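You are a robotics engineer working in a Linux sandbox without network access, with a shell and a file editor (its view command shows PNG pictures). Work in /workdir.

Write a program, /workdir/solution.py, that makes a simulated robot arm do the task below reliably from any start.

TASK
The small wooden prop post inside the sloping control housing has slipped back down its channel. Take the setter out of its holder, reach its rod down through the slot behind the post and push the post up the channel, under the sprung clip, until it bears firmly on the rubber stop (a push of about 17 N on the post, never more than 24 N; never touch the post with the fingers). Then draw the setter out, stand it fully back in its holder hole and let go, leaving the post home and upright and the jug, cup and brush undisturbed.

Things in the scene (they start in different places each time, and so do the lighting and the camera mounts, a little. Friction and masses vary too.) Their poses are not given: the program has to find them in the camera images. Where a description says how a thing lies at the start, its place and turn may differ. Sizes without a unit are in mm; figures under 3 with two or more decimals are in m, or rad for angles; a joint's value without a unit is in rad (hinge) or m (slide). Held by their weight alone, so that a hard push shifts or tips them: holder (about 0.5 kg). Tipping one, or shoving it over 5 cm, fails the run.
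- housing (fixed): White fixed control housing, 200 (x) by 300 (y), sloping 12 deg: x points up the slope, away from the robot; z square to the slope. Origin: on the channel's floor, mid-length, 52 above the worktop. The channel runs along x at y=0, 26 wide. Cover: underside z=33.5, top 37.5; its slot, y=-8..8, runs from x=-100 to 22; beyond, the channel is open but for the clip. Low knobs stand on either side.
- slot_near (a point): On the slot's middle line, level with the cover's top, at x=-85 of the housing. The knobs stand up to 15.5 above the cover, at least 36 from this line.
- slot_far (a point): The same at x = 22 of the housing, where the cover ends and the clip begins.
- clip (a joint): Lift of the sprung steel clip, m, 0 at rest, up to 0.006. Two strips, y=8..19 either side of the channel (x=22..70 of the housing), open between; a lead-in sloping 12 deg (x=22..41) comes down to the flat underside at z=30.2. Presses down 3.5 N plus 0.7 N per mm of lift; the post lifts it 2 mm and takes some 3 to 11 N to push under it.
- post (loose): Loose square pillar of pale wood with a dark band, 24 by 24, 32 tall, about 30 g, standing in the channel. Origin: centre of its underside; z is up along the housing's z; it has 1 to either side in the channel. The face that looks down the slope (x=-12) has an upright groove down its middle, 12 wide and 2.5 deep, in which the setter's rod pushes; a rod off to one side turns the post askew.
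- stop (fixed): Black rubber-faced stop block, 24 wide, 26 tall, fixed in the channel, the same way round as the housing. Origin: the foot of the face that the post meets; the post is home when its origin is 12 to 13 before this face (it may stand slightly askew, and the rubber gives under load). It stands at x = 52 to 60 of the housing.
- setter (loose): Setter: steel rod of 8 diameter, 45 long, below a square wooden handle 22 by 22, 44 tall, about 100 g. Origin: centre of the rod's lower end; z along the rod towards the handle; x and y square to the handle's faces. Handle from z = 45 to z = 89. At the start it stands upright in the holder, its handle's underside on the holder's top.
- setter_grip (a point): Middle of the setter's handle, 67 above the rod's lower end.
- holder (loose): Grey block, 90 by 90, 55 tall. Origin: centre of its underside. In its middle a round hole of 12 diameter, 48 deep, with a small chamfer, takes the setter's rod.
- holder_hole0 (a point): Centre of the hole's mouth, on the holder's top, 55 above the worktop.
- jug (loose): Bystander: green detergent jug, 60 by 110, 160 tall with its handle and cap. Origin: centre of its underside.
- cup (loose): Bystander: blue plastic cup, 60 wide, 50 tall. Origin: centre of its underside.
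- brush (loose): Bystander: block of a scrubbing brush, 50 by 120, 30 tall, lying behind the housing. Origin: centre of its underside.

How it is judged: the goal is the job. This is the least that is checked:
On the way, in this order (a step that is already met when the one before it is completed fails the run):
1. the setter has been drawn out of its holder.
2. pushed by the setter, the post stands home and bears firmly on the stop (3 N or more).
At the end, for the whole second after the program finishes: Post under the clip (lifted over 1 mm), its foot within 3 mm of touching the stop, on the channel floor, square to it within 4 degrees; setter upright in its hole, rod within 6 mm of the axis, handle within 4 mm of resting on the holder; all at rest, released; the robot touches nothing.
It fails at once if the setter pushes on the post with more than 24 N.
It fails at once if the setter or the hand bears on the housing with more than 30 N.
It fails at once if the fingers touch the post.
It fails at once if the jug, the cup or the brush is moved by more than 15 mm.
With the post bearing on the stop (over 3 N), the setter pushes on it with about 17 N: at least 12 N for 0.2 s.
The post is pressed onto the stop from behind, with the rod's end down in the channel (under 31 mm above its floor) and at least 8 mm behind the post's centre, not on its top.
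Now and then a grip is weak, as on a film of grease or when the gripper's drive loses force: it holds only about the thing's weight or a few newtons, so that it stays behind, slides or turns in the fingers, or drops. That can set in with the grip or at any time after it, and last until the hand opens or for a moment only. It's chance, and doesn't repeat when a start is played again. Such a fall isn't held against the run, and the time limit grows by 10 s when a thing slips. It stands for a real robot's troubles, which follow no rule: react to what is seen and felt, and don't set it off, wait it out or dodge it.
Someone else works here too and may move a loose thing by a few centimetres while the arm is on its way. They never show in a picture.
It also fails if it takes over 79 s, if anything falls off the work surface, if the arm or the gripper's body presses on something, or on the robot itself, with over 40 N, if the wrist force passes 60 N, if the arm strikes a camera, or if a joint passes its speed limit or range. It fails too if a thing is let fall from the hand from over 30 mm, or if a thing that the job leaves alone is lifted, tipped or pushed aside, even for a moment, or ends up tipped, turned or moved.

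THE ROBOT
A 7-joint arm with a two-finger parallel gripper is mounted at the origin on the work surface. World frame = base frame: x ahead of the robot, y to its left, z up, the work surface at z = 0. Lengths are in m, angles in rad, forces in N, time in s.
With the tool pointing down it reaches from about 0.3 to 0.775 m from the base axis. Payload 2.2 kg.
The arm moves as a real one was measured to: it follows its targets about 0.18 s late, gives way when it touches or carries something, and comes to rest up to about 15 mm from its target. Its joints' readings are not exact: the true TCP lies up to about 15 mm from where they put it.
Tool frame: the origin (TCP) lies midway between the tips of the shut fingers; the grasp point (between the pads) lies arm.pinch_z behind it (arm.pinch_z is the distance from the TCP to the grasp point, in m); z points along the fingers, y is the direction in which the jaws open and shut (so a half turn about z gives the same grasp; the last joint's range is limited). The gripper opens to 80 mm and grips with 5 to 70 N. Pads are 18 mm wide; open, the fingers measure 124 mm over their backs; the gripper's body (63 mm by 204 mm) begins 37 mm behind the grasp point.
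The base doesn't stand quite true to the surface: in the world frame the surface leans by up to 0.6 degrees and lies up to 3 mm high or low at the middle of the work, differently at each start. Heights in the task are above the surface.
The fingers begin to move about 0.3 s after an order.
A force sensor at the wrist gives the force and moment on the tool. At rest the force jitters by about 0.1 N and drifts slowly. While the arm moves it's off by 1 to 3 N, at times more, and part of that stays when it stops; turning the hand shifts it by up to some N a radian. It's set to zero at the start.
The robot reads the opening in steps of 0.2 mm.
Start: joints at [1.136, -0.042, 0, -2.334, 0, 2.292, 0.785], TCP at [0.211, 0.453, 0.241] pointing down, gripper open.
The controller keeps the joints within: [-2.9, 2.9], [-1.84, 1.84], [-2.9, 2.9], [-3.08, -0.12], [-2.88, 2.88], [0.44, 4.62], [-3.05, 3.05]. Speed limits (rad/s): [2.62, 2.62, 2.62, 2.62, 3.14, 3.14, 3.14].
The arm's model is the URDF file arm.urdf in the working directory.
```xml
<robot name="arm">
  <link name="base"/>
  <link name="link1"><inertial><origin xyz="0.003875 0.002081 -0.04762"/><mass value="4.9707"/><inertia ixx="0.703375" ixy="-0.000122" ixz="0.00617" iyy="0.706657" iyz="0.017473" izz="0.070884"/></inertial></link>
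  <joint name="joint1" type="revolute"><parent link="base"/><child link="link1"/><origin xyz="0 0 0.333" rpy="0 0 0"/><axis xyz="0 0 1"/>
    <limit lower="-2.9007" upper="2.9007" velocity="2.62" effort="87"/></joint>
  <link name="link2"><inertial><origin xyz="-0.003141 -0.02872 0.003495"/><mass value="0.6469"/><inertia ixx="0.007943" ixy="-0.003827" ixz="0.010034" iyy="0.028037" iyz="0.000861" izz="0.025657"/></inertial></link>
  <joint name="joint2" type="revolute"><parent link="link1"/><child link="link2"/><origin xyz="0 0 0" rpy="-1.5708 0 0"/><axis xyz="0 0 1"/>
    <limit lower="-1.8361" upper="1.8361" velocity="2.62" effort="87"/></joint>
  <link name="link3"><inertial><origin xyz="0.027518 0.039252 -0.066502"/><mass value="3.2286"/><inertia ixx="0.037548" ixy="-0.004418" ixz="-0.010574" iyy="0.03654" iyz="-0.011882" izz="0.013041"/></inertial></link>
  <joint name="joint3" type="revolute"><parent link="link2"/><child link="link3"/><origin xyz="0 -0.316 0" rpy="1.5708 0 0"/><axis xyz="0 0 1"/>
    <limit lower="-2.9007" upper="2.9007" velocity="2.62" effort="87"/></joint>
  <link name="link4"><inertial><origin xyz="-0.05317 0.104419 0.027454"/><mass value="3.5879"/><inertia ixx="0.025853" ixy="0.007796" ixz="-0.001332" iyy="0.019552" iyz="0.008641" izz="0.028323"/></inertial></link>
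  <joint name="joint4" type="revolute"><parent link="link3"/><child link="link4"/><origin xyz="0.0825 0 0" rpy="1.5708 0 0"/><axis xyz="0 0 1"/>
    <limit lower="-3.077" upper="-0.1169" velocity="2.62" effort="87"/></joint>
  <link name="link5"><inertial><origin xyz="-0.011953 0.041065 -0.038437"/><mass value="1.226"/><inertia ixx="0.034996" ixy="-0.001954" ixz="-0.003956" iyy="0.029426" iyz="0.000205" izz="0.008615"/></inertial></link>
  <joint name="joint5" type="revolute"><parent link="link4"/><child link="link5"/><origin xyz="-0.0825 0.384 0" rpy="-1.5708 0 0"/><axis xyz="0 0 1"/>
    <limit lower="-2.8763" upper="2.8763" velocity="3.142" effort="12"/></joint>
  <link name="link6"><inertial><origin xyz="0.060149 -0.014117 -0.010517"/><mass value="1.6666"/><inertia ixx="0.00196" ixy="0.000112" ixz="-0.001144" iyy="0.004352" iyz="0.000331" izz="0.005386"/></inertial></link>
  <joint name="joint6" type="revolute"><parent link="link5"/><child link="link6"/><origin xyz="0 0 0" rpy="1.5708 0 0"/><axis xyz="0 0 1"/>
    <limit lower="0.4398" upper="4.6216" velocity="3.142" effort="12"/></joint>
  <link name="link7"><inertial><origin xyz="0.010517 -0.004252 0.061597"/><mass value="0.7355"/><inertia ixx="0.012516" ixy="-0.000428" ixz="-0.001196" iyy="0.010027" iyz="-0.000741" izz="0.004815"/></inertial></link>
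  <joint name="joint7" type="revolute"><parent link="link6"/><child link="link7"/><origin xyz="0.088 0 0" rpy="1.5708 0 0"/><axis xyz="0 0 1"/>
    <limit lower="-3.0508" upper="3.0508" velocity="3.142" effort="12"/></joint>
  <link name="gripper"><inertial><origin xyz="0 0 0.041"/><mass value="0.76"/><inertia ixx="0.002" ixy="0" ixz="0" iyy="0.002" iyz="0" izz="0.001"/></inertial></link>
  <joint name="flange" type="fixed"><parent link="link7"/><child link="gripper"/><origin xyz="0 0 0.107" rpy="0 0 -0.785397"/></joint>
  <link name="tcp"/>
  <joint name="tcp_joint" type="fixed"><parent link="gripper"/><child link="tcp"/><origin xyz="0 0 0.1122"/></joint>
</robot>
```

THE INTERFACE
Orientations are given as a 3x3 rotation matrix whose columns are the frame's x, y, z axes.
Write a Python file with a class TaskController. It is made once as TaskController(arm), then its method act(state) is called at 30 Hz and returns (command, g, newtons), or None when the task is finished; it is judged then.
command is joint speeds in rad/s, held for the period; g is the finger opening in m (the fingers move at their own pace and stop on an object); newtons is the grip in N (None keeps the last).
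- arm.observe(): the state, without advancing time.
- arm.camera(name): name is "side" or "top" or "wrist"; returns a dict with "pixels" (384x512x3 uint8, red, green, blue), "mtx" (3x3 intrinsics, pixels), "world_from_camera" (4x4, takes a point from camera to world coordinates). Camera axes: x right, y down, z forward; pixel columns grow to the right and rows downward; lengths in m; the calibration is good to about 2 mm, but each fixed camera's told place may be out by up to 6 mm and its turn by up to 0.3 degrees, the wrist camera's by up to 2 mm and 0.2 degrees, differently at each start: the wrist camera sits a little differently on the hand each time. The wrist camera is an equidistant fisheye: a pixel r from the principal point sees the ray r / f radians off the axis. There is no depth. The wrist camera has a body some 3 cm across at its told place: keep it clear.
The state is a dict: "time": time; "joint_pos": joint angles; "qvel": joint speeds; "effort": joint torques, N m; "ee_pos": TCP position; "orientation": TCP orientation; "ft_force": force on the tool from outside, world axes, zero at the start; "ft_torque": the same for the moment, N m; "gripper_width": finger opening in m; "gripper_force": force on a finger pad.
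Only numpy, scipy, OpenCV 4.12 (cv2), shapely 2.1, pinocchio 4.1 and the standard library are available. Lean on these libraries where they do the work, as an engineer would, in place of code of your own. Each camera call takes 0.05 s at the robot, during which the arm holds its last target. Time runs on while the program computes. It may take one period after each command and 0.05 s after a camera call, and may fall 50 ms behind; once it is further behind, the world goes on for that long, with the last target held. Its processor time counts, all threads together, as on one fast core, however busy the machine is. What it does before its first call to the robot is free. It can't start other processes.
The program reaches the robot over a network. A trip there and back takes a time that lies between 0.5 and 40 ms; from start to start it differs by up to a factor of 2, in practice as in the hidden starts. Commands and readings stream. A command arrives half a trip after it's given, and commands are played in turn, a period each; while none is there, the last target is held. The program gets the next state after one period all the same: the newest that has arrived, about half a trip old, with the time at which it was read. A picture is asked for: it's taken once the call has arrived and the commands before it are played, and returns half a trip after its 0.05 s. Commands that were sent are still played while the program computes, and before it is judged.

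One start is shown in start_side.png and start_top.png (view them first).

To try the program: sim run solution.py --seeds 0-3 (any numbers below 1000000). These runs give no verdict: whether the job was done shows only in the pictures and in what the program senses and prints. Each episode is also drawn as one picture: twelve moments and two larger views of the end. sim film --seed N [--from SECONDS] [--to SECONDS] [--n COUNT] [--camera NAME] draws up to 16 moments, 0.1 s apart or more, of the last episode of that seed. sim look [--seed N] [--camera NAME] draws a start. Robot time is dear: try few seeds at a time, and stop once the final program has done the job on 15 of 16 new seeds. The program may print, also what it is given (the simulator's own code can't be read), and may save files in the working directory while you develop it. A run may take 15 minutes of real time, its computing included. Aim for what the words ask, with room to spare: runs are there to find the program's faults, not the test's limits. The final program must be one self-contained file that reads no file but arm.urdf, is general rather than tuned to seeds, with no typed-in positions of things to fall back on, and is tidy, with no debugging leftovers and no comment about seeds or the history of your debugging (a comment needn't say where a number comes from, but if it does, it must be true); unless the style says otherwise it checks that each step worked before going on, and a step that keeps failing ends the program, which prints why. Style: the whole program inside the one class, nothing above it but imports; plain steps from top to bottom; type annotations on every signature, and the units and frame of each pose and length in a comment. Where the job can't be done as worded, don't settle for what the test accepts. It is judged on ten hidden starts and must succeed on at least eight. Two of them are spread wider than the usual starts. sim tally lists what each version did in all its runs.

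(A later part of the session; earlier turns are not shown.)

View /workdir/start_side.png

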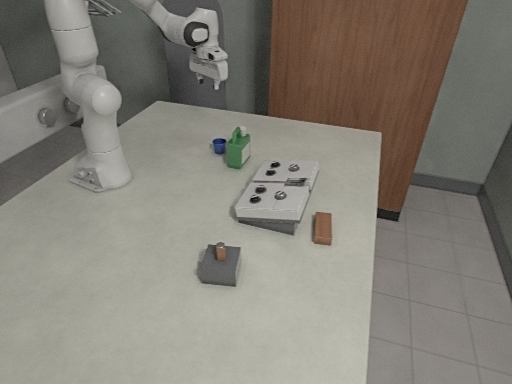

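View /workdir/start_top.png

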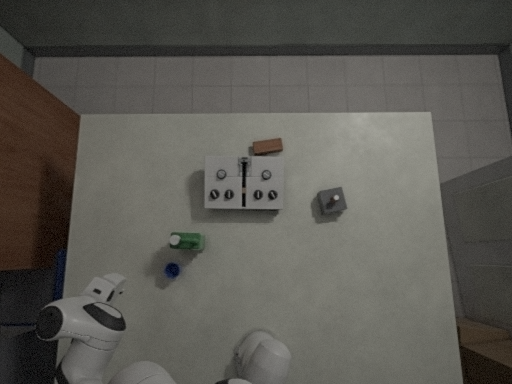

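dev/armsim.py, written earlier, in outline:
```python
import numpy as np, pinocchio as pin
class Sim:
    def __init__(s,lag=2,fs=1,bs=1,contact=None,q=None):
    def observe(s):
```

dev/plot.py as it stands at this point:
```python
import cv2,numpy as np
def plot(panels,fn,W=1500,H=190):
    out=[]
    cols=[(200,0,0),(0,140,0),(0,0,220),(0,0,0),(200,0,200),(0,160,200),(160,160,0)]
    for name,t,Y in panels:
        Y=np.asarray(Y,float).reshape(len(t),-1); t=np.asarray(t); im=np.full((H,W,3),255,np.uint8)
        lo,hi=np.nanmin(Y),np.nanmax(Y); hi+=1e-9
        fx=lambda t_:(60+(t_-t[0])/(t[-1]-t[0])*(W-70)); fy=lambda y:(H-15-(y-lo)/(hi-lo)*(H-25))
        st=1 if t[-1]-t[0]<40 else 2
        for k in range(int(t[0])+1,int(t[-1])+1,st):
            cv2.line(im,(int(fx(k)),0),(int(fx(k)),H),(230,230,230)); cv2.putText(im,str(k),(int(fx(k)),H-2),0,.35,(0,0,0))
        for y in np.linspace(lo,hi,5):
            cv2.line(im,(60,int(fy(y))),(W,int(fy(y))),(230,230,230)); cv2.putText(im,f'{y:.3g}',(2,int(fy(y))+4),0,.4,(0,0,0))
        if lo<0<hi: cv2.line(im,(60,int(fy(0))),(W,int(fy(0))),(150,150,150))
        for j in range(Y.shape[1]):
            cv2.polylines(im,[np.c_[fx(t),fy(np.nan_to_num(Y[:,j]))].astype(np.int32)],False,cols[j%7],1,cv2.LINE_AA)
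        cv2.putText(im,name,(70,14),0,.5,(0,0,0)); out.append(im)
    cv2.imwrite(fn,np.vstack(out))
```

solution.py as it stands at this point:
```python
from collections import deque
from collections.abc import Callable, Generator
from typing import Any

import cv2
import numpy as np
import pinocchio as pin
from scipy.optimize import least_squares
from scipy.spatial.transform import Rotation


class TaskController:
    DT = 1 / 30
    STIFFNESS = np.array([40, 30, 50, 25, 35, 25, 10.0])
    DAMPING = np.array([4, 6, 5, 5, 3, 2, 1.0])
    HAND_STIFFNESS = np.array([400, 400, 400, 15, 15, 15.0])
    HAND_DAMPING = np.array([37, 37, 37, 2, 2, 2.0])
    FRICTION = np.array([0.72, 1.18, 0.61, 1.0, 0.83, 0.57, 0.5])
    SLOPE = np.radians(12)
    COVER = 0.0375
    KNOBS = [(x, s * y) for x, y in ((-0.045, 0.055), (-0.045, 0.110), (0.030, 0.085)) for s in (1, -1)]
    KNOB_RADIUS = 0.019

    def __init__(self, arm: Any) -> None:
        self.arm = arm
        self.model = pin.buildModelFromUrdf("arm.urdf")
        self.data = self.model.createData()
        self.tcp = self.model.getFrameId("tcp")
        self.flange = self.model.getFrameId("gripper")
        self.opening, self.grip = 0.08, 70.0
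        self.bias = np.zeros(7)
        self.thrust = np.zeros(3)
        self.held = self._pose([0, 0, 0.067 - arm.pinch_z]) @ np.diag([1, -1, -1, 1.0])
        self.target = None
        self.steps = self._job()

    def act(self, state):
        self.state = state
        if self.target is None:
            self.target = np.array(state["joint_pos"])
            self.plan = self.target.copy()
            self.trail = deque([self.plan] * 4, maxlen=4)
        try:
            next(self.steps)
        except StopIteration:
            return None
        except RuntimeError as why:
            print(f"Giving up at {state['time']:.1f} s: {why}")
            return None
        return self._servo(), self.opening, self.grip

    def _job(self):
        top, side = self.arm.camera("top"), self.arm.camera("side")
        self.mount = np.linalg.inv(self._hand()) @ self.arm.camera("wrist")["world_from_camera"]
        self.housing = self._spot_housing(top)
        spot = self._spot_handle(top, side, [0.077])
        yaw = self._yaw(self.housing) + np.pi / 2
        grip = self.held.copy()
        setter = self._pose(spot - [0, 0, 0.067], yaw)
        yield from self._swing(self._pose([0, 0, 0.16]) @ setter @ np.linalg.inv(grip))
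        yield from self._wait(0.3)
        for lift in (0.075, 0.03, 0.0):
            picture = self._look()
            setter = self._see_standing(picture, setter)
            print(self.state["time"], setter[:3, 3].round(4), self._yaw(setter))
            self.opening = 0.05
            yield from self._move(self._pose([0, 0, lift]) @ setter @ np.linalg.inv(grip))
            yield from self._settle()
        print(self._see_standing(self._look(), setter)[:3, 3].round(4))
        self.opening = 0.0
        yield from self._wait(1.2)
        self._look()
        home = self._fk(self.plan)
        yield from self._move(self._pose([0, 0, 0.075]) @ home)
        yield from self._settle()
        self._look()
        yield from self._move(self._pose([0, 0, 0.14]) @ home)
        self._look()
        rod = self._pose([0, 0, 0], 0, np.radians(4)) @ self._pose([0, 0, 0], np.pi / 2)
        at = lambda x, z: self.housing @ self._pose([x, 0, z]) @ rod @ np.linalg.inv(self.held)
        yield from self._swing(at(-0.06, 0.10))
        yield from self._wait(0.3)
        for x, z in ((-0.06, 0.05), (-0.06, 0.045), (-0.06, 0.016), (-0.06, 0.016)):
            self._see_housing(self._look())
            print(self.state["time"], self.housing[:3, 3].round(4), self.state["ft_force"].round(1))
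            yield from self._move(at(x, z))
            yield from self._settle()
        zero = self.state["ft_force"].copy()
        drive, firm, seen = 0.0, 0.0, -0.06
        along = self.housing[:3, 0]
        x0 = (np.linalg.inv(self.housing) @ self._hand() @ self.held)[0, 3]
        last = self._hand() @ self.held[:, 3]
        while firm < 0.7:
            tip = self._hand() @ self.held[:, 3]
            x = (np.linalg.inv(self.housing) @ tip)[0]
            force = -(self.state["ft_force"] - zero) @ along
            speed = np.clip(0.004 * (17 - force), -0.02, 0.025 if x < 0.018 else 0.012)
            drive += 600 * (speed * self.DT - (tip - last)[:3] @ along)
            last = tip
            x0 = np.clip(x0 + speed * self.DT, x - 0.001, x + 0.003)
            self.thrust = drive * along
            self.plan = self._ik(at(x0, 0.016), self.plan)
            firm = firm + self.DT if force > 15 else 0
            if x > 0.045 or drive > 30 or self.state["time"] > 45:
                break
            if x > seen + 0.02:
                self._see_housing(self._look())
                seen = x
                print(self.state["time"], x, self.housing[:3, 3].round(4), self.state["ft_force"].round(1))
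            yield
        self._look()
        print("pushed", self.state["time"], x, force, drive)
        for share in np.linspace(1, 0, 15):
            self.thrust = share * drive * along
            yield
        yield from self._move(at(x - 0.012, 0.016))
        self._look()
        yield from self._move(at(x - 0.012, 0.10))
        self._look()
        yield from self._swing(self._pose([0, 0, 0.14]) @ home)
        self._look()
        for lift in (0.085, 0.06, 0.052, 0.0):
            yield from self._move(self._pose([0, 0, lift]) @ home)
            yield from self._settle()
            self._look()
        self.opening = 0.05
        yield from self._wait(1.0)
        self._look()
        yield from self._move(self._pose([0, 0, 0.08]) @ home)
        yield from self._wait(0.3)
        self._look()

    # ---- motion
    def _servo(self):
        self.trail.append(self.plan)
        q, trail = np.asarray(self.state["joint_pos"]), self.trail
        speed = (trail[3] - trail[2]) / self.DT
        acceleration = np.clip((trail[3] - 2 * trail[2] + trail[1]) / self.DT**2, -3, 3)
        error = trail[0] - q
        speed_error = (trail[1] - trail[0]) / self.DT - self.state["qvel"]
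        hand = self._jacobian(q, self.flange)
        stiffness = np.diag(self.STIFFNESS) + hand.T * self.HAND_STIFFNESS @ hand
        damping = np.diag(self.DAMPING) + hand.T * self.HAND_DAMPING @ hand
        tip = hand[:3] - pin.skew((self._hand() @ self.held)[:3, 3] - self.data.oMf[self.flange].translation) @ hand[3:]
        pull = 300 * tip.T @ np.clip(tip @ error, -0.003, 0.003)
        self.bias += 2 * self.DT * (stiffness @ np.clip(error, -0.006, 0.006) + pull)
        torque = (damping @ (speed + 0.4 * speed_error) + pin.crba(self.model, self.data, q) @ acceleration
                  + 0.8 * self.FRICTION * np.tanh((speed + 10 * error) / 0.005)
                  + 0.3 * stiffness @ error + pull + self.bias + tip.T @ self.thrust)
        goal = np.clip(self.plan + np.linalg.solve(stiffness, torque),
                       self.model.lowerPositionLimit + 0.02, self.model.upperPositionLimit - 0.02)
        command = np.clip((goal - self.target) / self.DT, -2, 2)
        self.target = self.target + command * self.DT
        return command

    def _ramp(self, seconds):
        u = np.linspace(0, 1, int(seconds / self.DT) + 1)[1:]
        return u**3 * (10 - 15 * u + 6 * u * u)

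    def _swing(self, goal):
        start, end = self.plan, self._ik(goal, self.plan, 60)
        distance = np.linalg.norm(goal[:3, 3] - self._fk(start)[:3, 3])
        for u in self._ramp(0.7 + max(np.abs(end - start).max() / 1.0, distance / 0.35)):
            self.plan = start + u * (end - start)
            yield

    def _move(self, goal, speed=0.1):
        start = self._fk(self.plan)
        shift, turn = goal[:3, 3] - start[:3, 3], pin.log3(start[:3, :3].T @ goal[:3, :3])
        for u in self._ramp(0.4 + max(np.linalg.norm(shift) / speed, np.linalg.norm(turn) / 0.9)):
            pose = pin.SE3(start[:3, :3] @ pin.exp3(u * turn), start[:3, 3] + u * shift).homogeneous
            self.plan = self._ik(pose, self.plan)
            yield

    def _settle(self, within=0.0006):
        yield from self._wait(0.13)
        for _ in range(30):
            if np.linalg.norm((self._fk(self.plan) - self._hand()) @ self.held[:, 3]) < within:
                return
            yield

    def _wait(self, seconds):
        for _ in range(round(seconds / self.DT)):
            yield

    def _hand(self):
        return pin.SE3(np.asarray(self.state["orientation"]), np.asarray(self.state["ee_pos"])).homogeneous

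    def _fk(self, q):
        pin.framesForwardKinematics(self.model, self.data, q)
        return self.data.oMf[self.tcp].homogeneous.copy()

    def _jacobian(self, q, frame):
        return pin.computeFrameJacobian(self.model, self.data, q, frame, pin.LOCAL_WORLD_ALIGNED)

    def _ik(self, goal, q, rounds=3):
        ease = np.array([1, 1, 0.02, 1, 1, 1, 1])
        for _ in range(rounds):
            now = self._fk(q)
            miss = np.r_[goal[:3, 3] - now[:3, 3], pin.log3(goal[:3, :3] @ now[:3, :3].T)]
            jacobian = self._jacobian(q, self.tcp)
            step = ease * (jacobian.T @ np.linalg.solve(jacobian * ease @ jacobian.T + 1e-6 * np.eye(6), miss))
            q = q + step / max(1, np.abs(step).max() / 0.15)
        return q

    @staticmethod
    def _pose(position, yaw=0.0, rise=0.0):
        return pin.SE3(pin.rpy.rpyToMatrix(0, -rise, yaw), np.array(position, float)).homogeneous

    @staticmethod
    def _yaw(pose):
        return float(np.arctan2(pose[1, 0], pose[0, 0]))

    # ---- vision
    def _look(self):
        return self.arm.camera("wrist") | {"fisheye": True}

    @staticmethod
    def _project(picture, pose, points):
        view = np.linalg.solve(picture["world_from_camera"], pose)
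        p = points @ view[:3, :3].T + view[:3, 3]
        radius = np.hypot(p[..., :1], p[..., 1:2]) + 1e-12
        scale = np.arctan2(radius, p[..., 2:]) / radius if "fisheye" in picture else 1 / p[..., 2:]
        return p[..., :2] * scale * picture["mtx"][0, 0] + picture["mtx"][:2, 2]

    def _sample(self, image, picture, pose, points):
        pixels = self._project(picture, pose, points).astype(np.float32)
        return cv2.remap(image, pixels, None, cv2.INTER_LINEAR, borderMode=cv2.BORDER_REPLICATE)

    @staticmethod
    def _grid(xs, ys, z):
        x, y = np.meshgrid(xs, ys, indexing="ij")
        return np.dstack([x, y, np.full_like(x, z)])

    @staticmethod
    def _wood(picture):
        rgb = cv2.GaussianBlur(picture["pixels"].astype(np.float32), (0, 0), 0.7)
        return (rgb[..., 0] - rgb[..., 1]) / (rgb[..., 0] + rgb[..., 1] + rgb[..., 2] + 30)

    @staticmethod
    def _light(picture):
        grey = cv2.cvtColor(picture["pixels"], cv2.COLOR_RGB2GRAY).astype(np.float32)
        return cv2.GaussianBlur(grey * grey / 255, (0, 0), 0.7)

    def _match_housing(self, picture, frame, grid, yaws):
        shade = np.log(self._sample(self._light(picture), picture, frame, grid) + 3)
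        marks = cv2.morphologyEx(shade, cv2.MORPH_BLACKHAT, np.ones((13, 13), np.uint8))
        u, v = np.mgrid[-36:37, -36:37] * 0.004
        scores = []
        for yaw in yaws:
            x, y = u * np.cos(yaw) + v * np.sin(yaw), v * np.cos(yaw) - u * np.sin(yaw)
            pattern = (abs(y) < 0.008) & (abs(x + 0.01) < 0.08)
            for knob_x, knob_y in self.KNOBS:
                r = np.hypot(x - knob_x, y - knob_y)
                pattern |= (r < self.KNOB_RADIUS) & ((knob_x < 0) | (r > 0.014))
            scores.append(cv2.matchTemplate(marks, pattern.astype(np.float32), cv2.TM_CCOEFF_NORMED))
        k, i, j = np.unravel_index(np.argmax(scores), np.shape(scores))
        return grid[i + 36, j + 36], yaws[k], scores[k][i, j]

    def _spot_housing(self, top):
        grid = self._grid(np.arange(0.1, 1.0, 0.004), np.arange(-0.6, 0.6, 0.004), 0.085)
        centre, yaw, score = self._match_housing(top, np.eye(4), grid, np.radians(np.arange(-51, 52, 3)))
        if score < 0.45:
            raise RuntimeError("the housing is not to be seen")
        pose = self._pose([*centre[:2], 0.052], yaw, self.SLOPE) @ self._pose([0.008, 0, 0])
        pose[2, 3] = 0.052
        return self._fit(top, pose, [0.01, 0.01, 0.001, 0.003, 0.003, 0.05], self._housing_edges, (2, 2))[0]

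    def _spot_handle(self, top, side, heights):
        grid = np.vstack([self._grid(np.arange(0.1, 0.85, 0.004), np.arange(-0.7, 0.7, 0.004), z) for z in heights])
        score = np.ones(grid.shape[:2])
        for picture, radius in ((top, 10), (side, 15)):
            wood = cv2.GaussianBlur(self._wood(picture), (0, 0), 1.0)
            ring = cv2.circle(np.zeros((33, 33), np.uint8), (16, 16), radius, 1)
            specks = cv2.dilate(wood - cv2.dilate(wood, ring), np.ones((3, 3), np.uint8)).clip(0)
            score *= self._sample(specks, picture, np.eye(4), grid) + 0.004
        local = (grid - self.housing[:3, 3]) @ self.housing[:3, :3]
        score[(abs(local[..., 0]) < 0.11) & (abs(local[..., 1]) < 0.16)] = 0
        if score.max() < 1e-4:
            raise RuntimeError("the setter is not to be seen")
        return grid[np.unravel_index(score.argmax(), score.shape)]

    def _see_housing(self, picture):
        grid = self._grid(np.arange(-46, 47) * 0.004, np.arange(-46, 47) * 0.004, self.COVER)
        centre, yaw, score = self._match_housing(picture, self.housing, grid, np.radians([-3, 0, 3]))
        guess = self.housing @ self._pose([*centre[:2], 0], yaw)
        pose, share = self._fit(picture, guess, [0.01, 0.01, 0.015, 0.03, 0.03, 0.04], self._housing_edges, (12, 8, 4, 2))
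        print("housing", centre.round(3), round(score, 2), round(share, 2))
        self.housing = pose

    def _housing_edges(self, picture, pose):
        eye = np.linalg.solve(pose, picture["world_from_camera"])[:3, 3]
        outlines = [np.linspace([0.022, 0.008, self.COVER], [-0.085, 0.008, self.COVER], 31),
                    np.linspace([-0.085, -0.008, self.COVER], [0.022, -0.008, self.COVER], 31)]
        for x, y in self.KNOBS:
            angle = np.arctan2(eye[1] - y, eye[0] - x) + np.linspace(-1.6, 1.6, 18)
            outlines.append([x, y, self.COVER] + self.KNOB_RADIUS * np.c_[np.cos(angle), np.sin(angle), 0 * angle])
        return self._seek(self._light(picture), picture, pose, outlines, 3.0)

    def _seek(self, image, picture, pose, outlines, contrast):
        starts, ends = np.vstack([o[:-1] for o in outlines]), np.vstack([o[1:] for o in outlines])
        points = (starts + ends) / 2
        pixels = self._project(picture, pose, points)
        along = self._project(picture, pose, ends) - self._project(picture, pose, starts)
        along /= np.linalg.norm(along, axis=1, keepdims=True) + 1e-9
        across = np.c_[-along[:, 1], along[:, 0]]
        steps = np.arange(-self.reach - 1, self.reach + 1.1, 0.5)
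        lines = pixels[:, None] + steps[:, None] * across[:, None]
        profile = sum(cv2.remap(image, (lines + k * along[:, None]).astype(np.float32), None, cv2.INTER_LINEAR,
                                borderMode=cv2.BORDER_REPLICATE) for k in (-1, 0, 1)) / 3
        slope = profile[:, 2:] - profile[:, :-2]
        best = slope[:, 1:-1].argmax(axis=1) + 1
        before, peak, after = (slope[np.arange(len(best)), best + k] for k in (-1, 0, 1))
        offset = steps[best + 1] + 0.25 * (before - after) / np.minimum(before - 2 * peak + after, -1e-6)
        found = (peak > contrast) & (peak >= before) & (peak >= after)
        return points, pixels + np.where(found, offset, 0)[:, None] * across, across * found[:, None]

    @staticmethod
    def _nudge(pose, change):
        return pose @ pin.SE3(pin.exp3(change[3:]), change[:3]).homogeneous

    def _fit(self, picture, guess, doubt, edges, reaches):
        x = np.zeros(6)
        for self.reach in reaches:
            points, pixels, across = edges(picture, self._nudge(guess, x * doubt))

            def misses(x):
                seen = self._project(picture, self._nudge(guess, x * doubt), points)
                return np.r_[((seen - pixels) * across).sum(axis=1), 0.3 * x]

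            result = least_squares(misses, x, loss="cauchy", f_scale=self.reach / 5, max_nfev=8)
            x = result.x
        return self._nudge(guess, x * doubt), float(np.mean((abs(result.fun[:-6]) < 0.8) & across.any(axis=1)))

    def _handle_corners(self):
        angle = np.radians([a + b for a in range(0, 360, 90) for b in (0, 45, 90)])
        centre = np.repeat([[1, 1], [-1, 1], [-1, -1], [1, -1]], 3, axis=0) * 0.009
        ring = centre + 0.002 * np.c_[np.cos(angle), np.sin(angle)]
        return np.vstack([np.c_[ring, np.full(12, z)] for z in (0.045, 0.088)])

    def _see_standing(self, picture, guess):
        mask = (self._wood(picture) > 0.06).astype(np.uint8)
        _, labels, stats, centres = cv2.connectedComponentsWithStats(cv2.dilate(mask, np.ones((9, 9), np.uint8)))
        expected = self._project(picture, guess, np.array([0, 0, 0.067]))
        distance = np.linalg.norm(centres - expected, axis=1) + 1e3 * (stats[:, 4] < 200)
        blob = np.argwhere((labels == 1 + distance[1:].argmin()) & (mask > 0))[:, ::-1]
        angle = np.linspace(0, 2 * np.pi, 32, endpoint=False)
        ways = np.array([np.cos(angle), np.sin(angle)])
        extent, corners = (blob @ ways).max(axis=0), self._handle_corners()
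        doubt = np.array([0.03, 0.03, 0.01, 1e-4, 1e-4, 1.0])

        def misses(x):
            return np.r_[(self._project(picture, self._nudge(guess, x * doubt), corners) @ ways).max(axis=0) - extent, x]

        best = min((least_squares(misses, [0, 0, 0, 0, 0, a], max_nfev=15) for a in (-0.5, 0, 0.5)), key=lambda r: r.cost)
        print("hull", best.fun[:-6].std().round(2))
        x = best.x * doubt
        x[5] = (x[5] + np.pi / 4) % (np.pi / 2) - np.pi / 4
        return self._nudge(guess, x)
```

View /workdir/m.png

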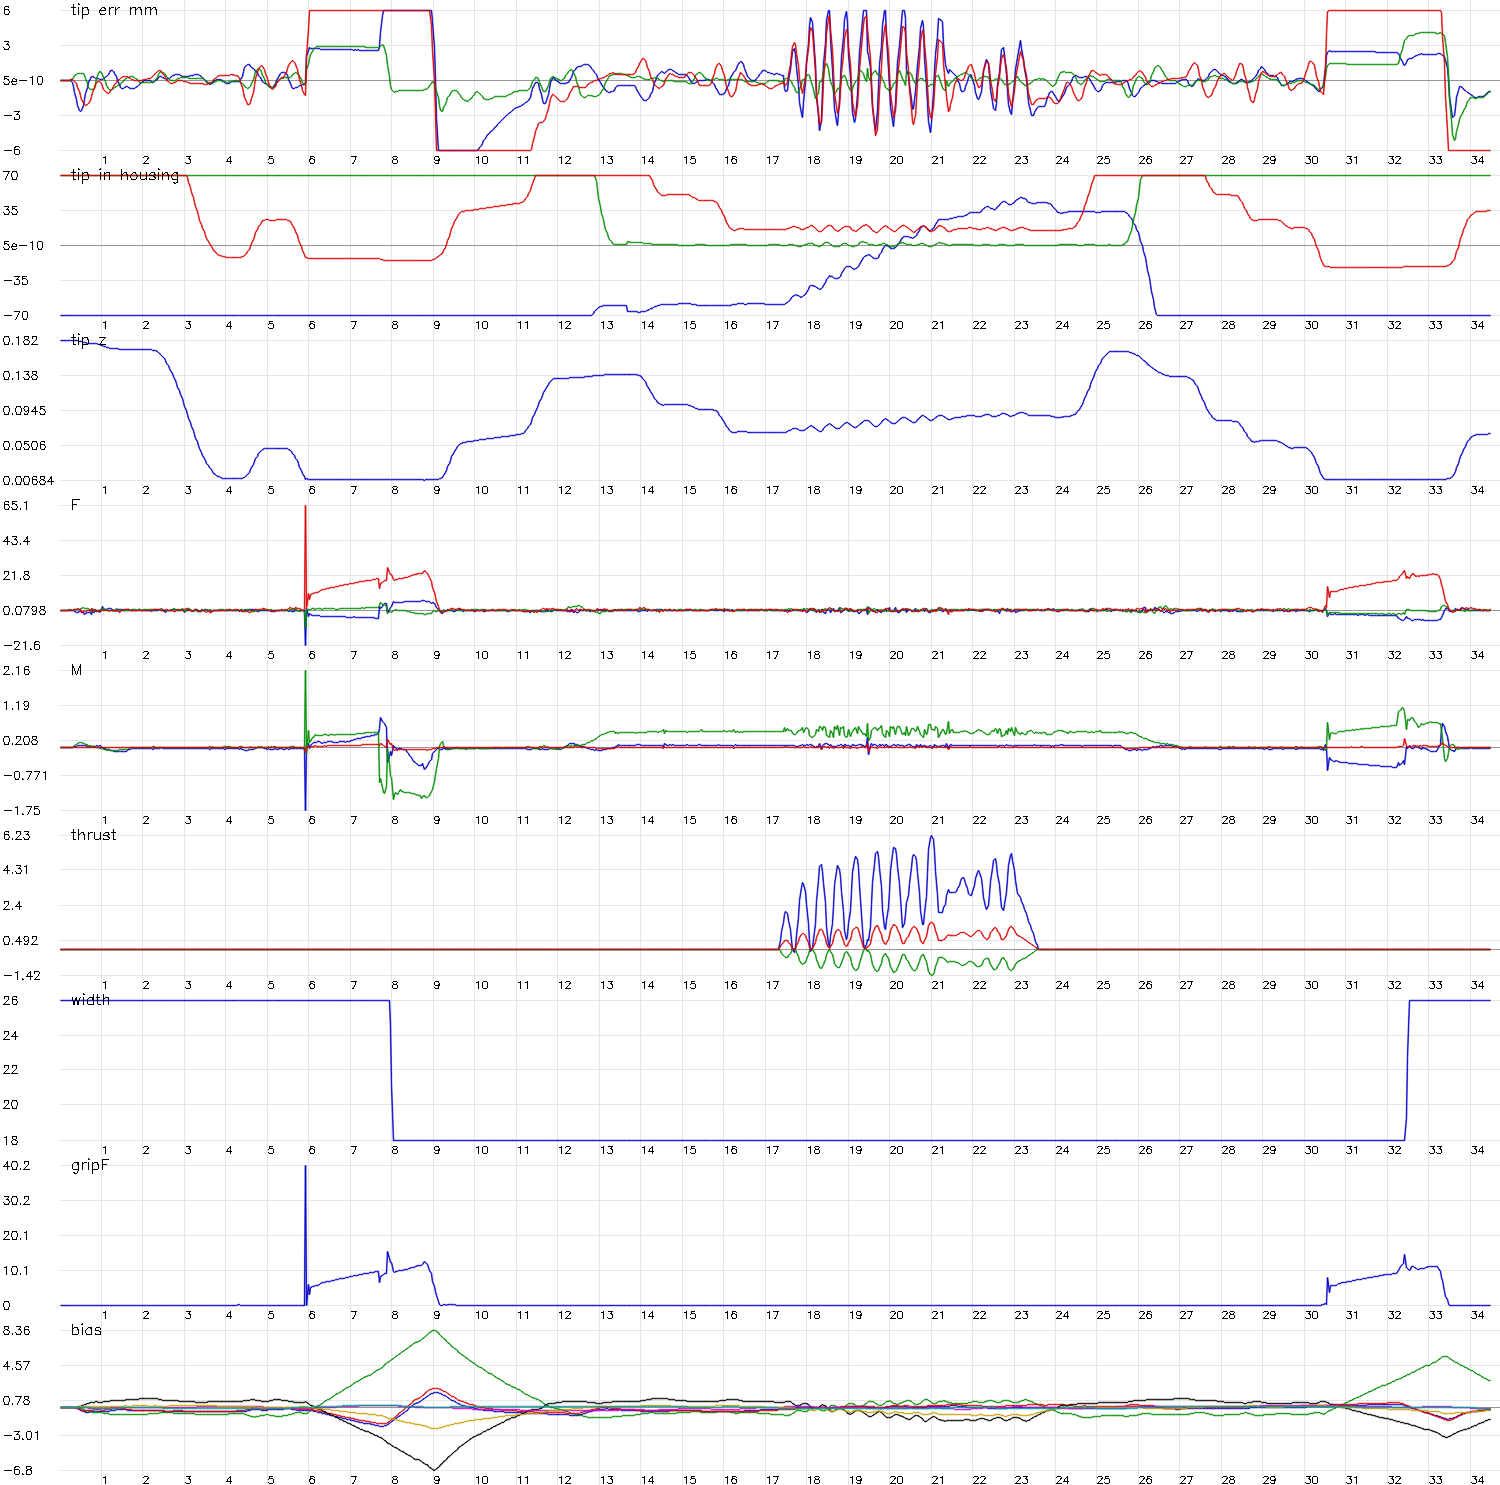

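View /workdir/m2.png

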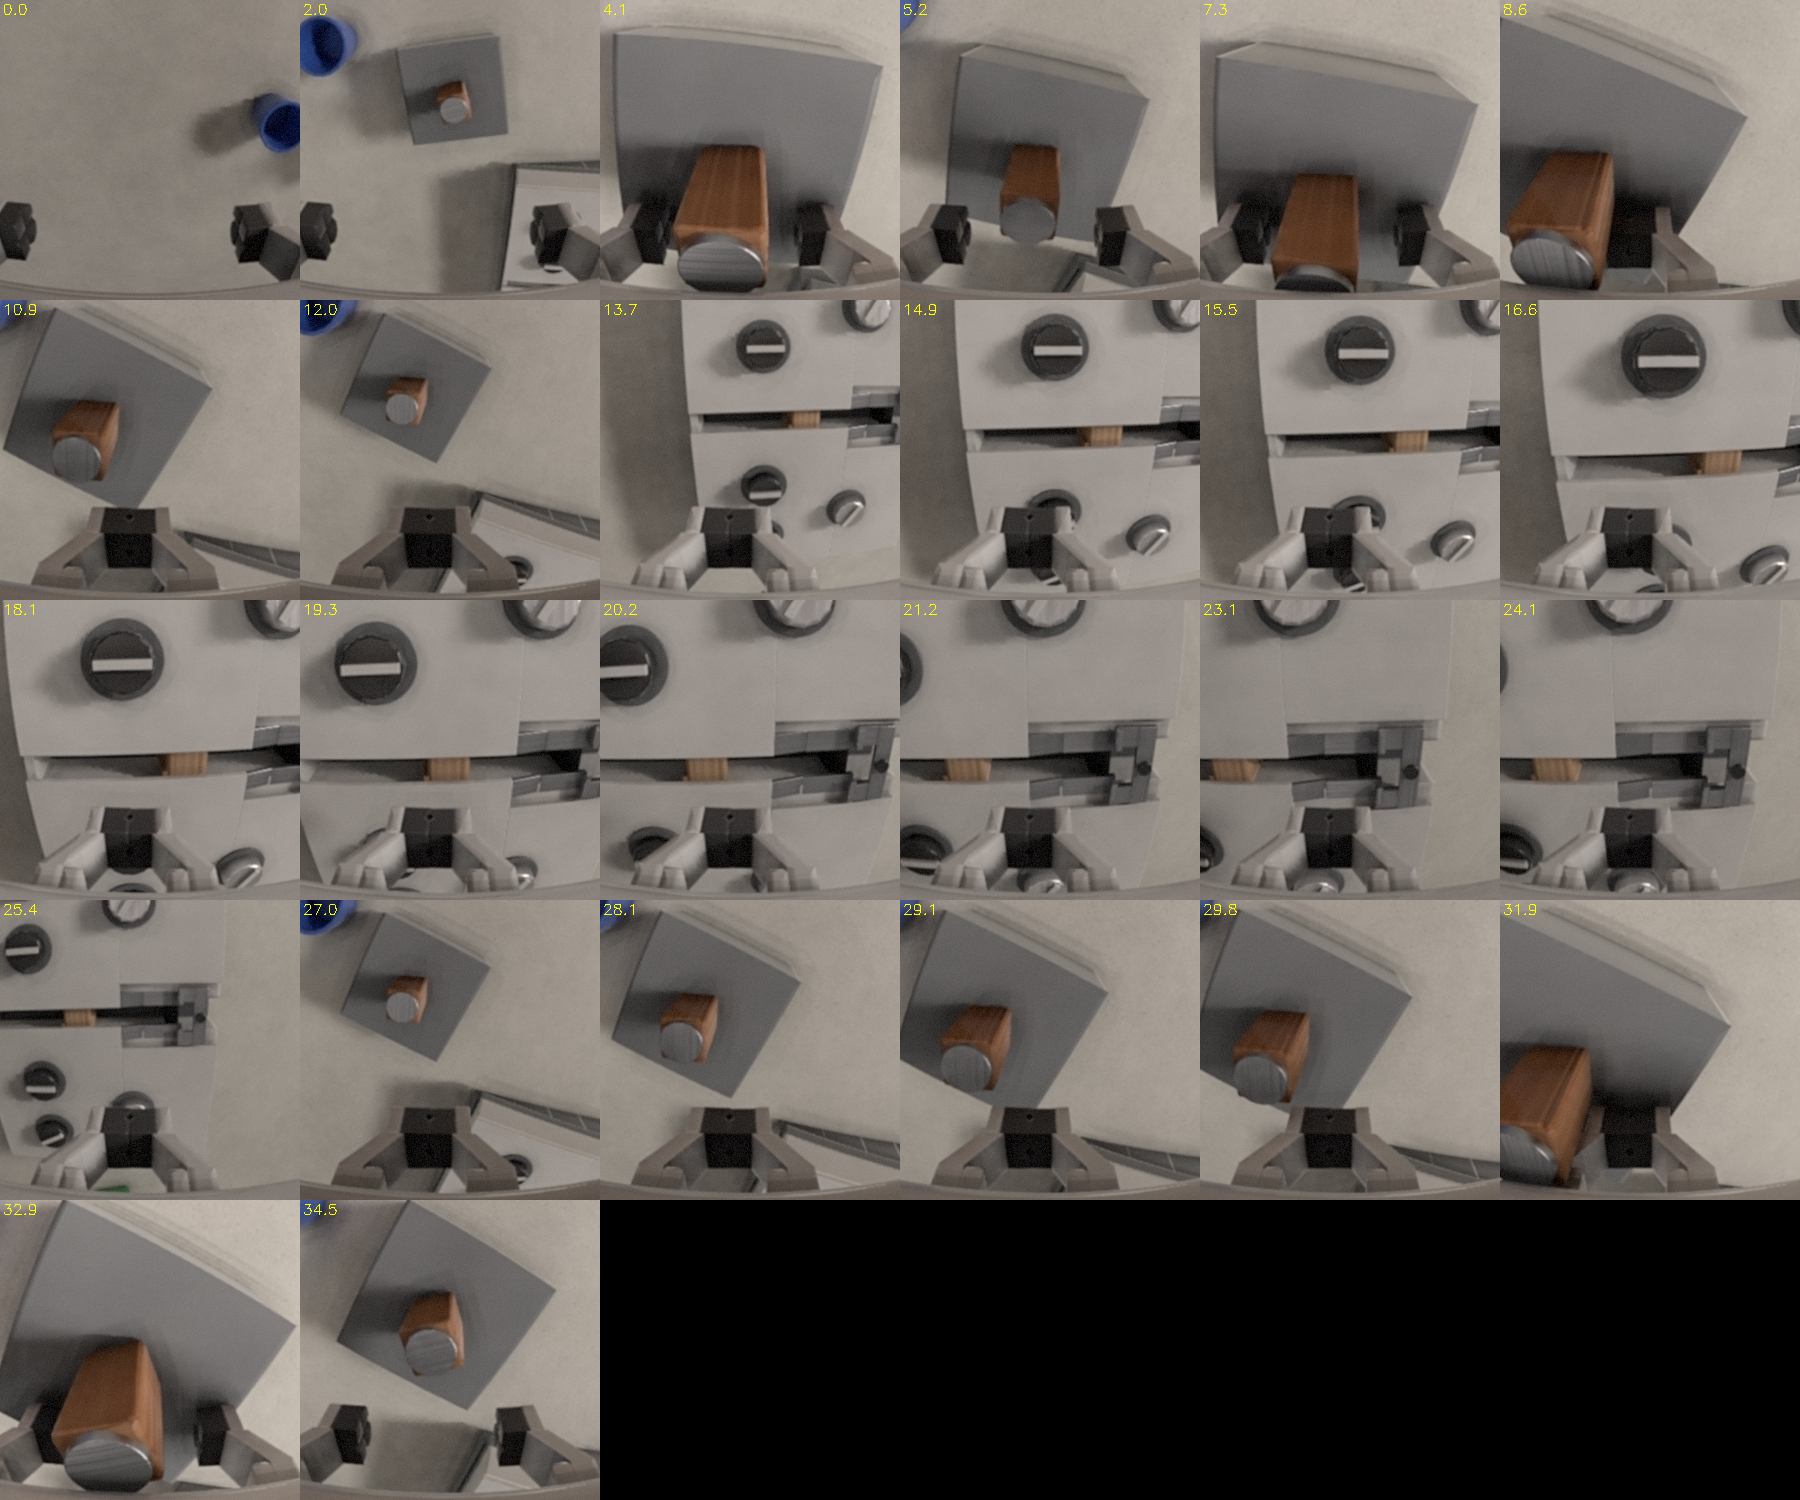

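```bash
cd /workdir; python3 - <<'E'
s=open('solution.py').read()
s=s.replace("""        pull = 300 * tip.T @ np.clip(tip @ error, -0.003, 0.003)
        self.bias += 2 * self.DT * (stiffness @ np.clip(error, -0.006, 0.006) + pull)
""","""        share = 1 / max(1, np.linalg.norm(tip @ error) / 0.004)
        pull = 300 * share * tip.T @ tip @ error
        self.bias += 2 * self.DT * (stiffness @ np.clip(share * error, -0.015, 0.015) + pull)
""")
open('solution.py','w').write(s)
E
cat > dev/pushsim.py <<'E'
import sys;sys.path.insert(0,'dev');sys.path.insert(0,'.')
from armsim import *; from plot import plot
from solution import TaskController as B
class C(B):
    def _job(s):
        yield from s._wait(1.5);b0=s.bias.copy()
        aim=-.045;firm=0;v=0
        while firm<.8 and s.state['time']<16:
            x=(np.linalg.inv(H)@s._hand()@s.held)[0,3];F=-s.state['ft_force']@H[:3,0]
            lead=np.clip(.0012*(17.5-F),-.004,.008)
            v+=.4*(np.clip(5*(x+lead-aim),-.02,.025 if x<.018 else .012)-v)
            aim+=v*s.DT;s.plan=s._ik(at(aim),s.plan);firm=firm+s.DT if F>15.5 else 0
            yield
        b1=s.bias.copy()
        for u in s._ramp(.8):
            s.bias+=(b0-b1)/24;s.plan=s._ik(at(aim-.01*u),s.plan);yield
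        yield from s._wait(1)
P=[]
for hx,clip,ks,kw in ((.55,11,8e3,dict(lag=2)),(.66,3,3e4,dict(lag=3,fs=.8)),(.48,8,3e3,dict(lag=1.5,fs=1.2))):
    post=[-.025]
    def contact(p,v):
        x=(p-H[:3,3])@H[:3,0];lim=.3+clip*np.interp(post[0],[.004,.0135,.016,1],[.0,1,.65,.65]) if post[0]>.004 else .3
        f=max(0,ks*(x-post[0]))
        if f>lim: post[0]=min(.031,x-lim/ks);f=max(0,ks*(x-post[0]))
        return -H[:3,0]*(f+(20*v@H[:3,0] if f>0 else 0))
    sim=Sim(contact=contact,**kw);c=C(sim);H=c._pose([hx,0,.052],.1,c.SLOPE)
    at=lambda x:H@c._pose([x,0,.016],0,.07)@c._pose([0,0,0],np.pi/2)@np.linalg.inv(c.held)
    sim.q=c._ik(at(-.045),sim.q,100);sim.tg=[sim.q.copy()]*8;L=[];print(sim.q.round(2))
    while True:
        st=sim.observe();r=c.act(st)
        if r is None:break
        l=(np.linalg.inv(H)@c._hand()@c.held)[:3,3];L.append([st['time'],*(l*1000),-sim.f@H[:3,0]]);sim.step(r[0])
    L=np.array(L);P+=[('x',L[:,0],L[:,1]),('y,z-16',L[:,0],L[:,2:4]-[0,16]),('F',L[:,0],L[:,4])]
plot(P,'m.png',H=150)
E
python3 dev/pushsim.py
```

View /workdir/m.png

```text
[ 0.05  0.16 -0.02 -2.62  0.27  3.06 -1.13]
[ 0.01  0.38 -0.01 -2.25  0.14  2.91 -1.02]
[ 0.11  0.02 -0.04 -2.83  0.47  3.13 -1.28]
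```

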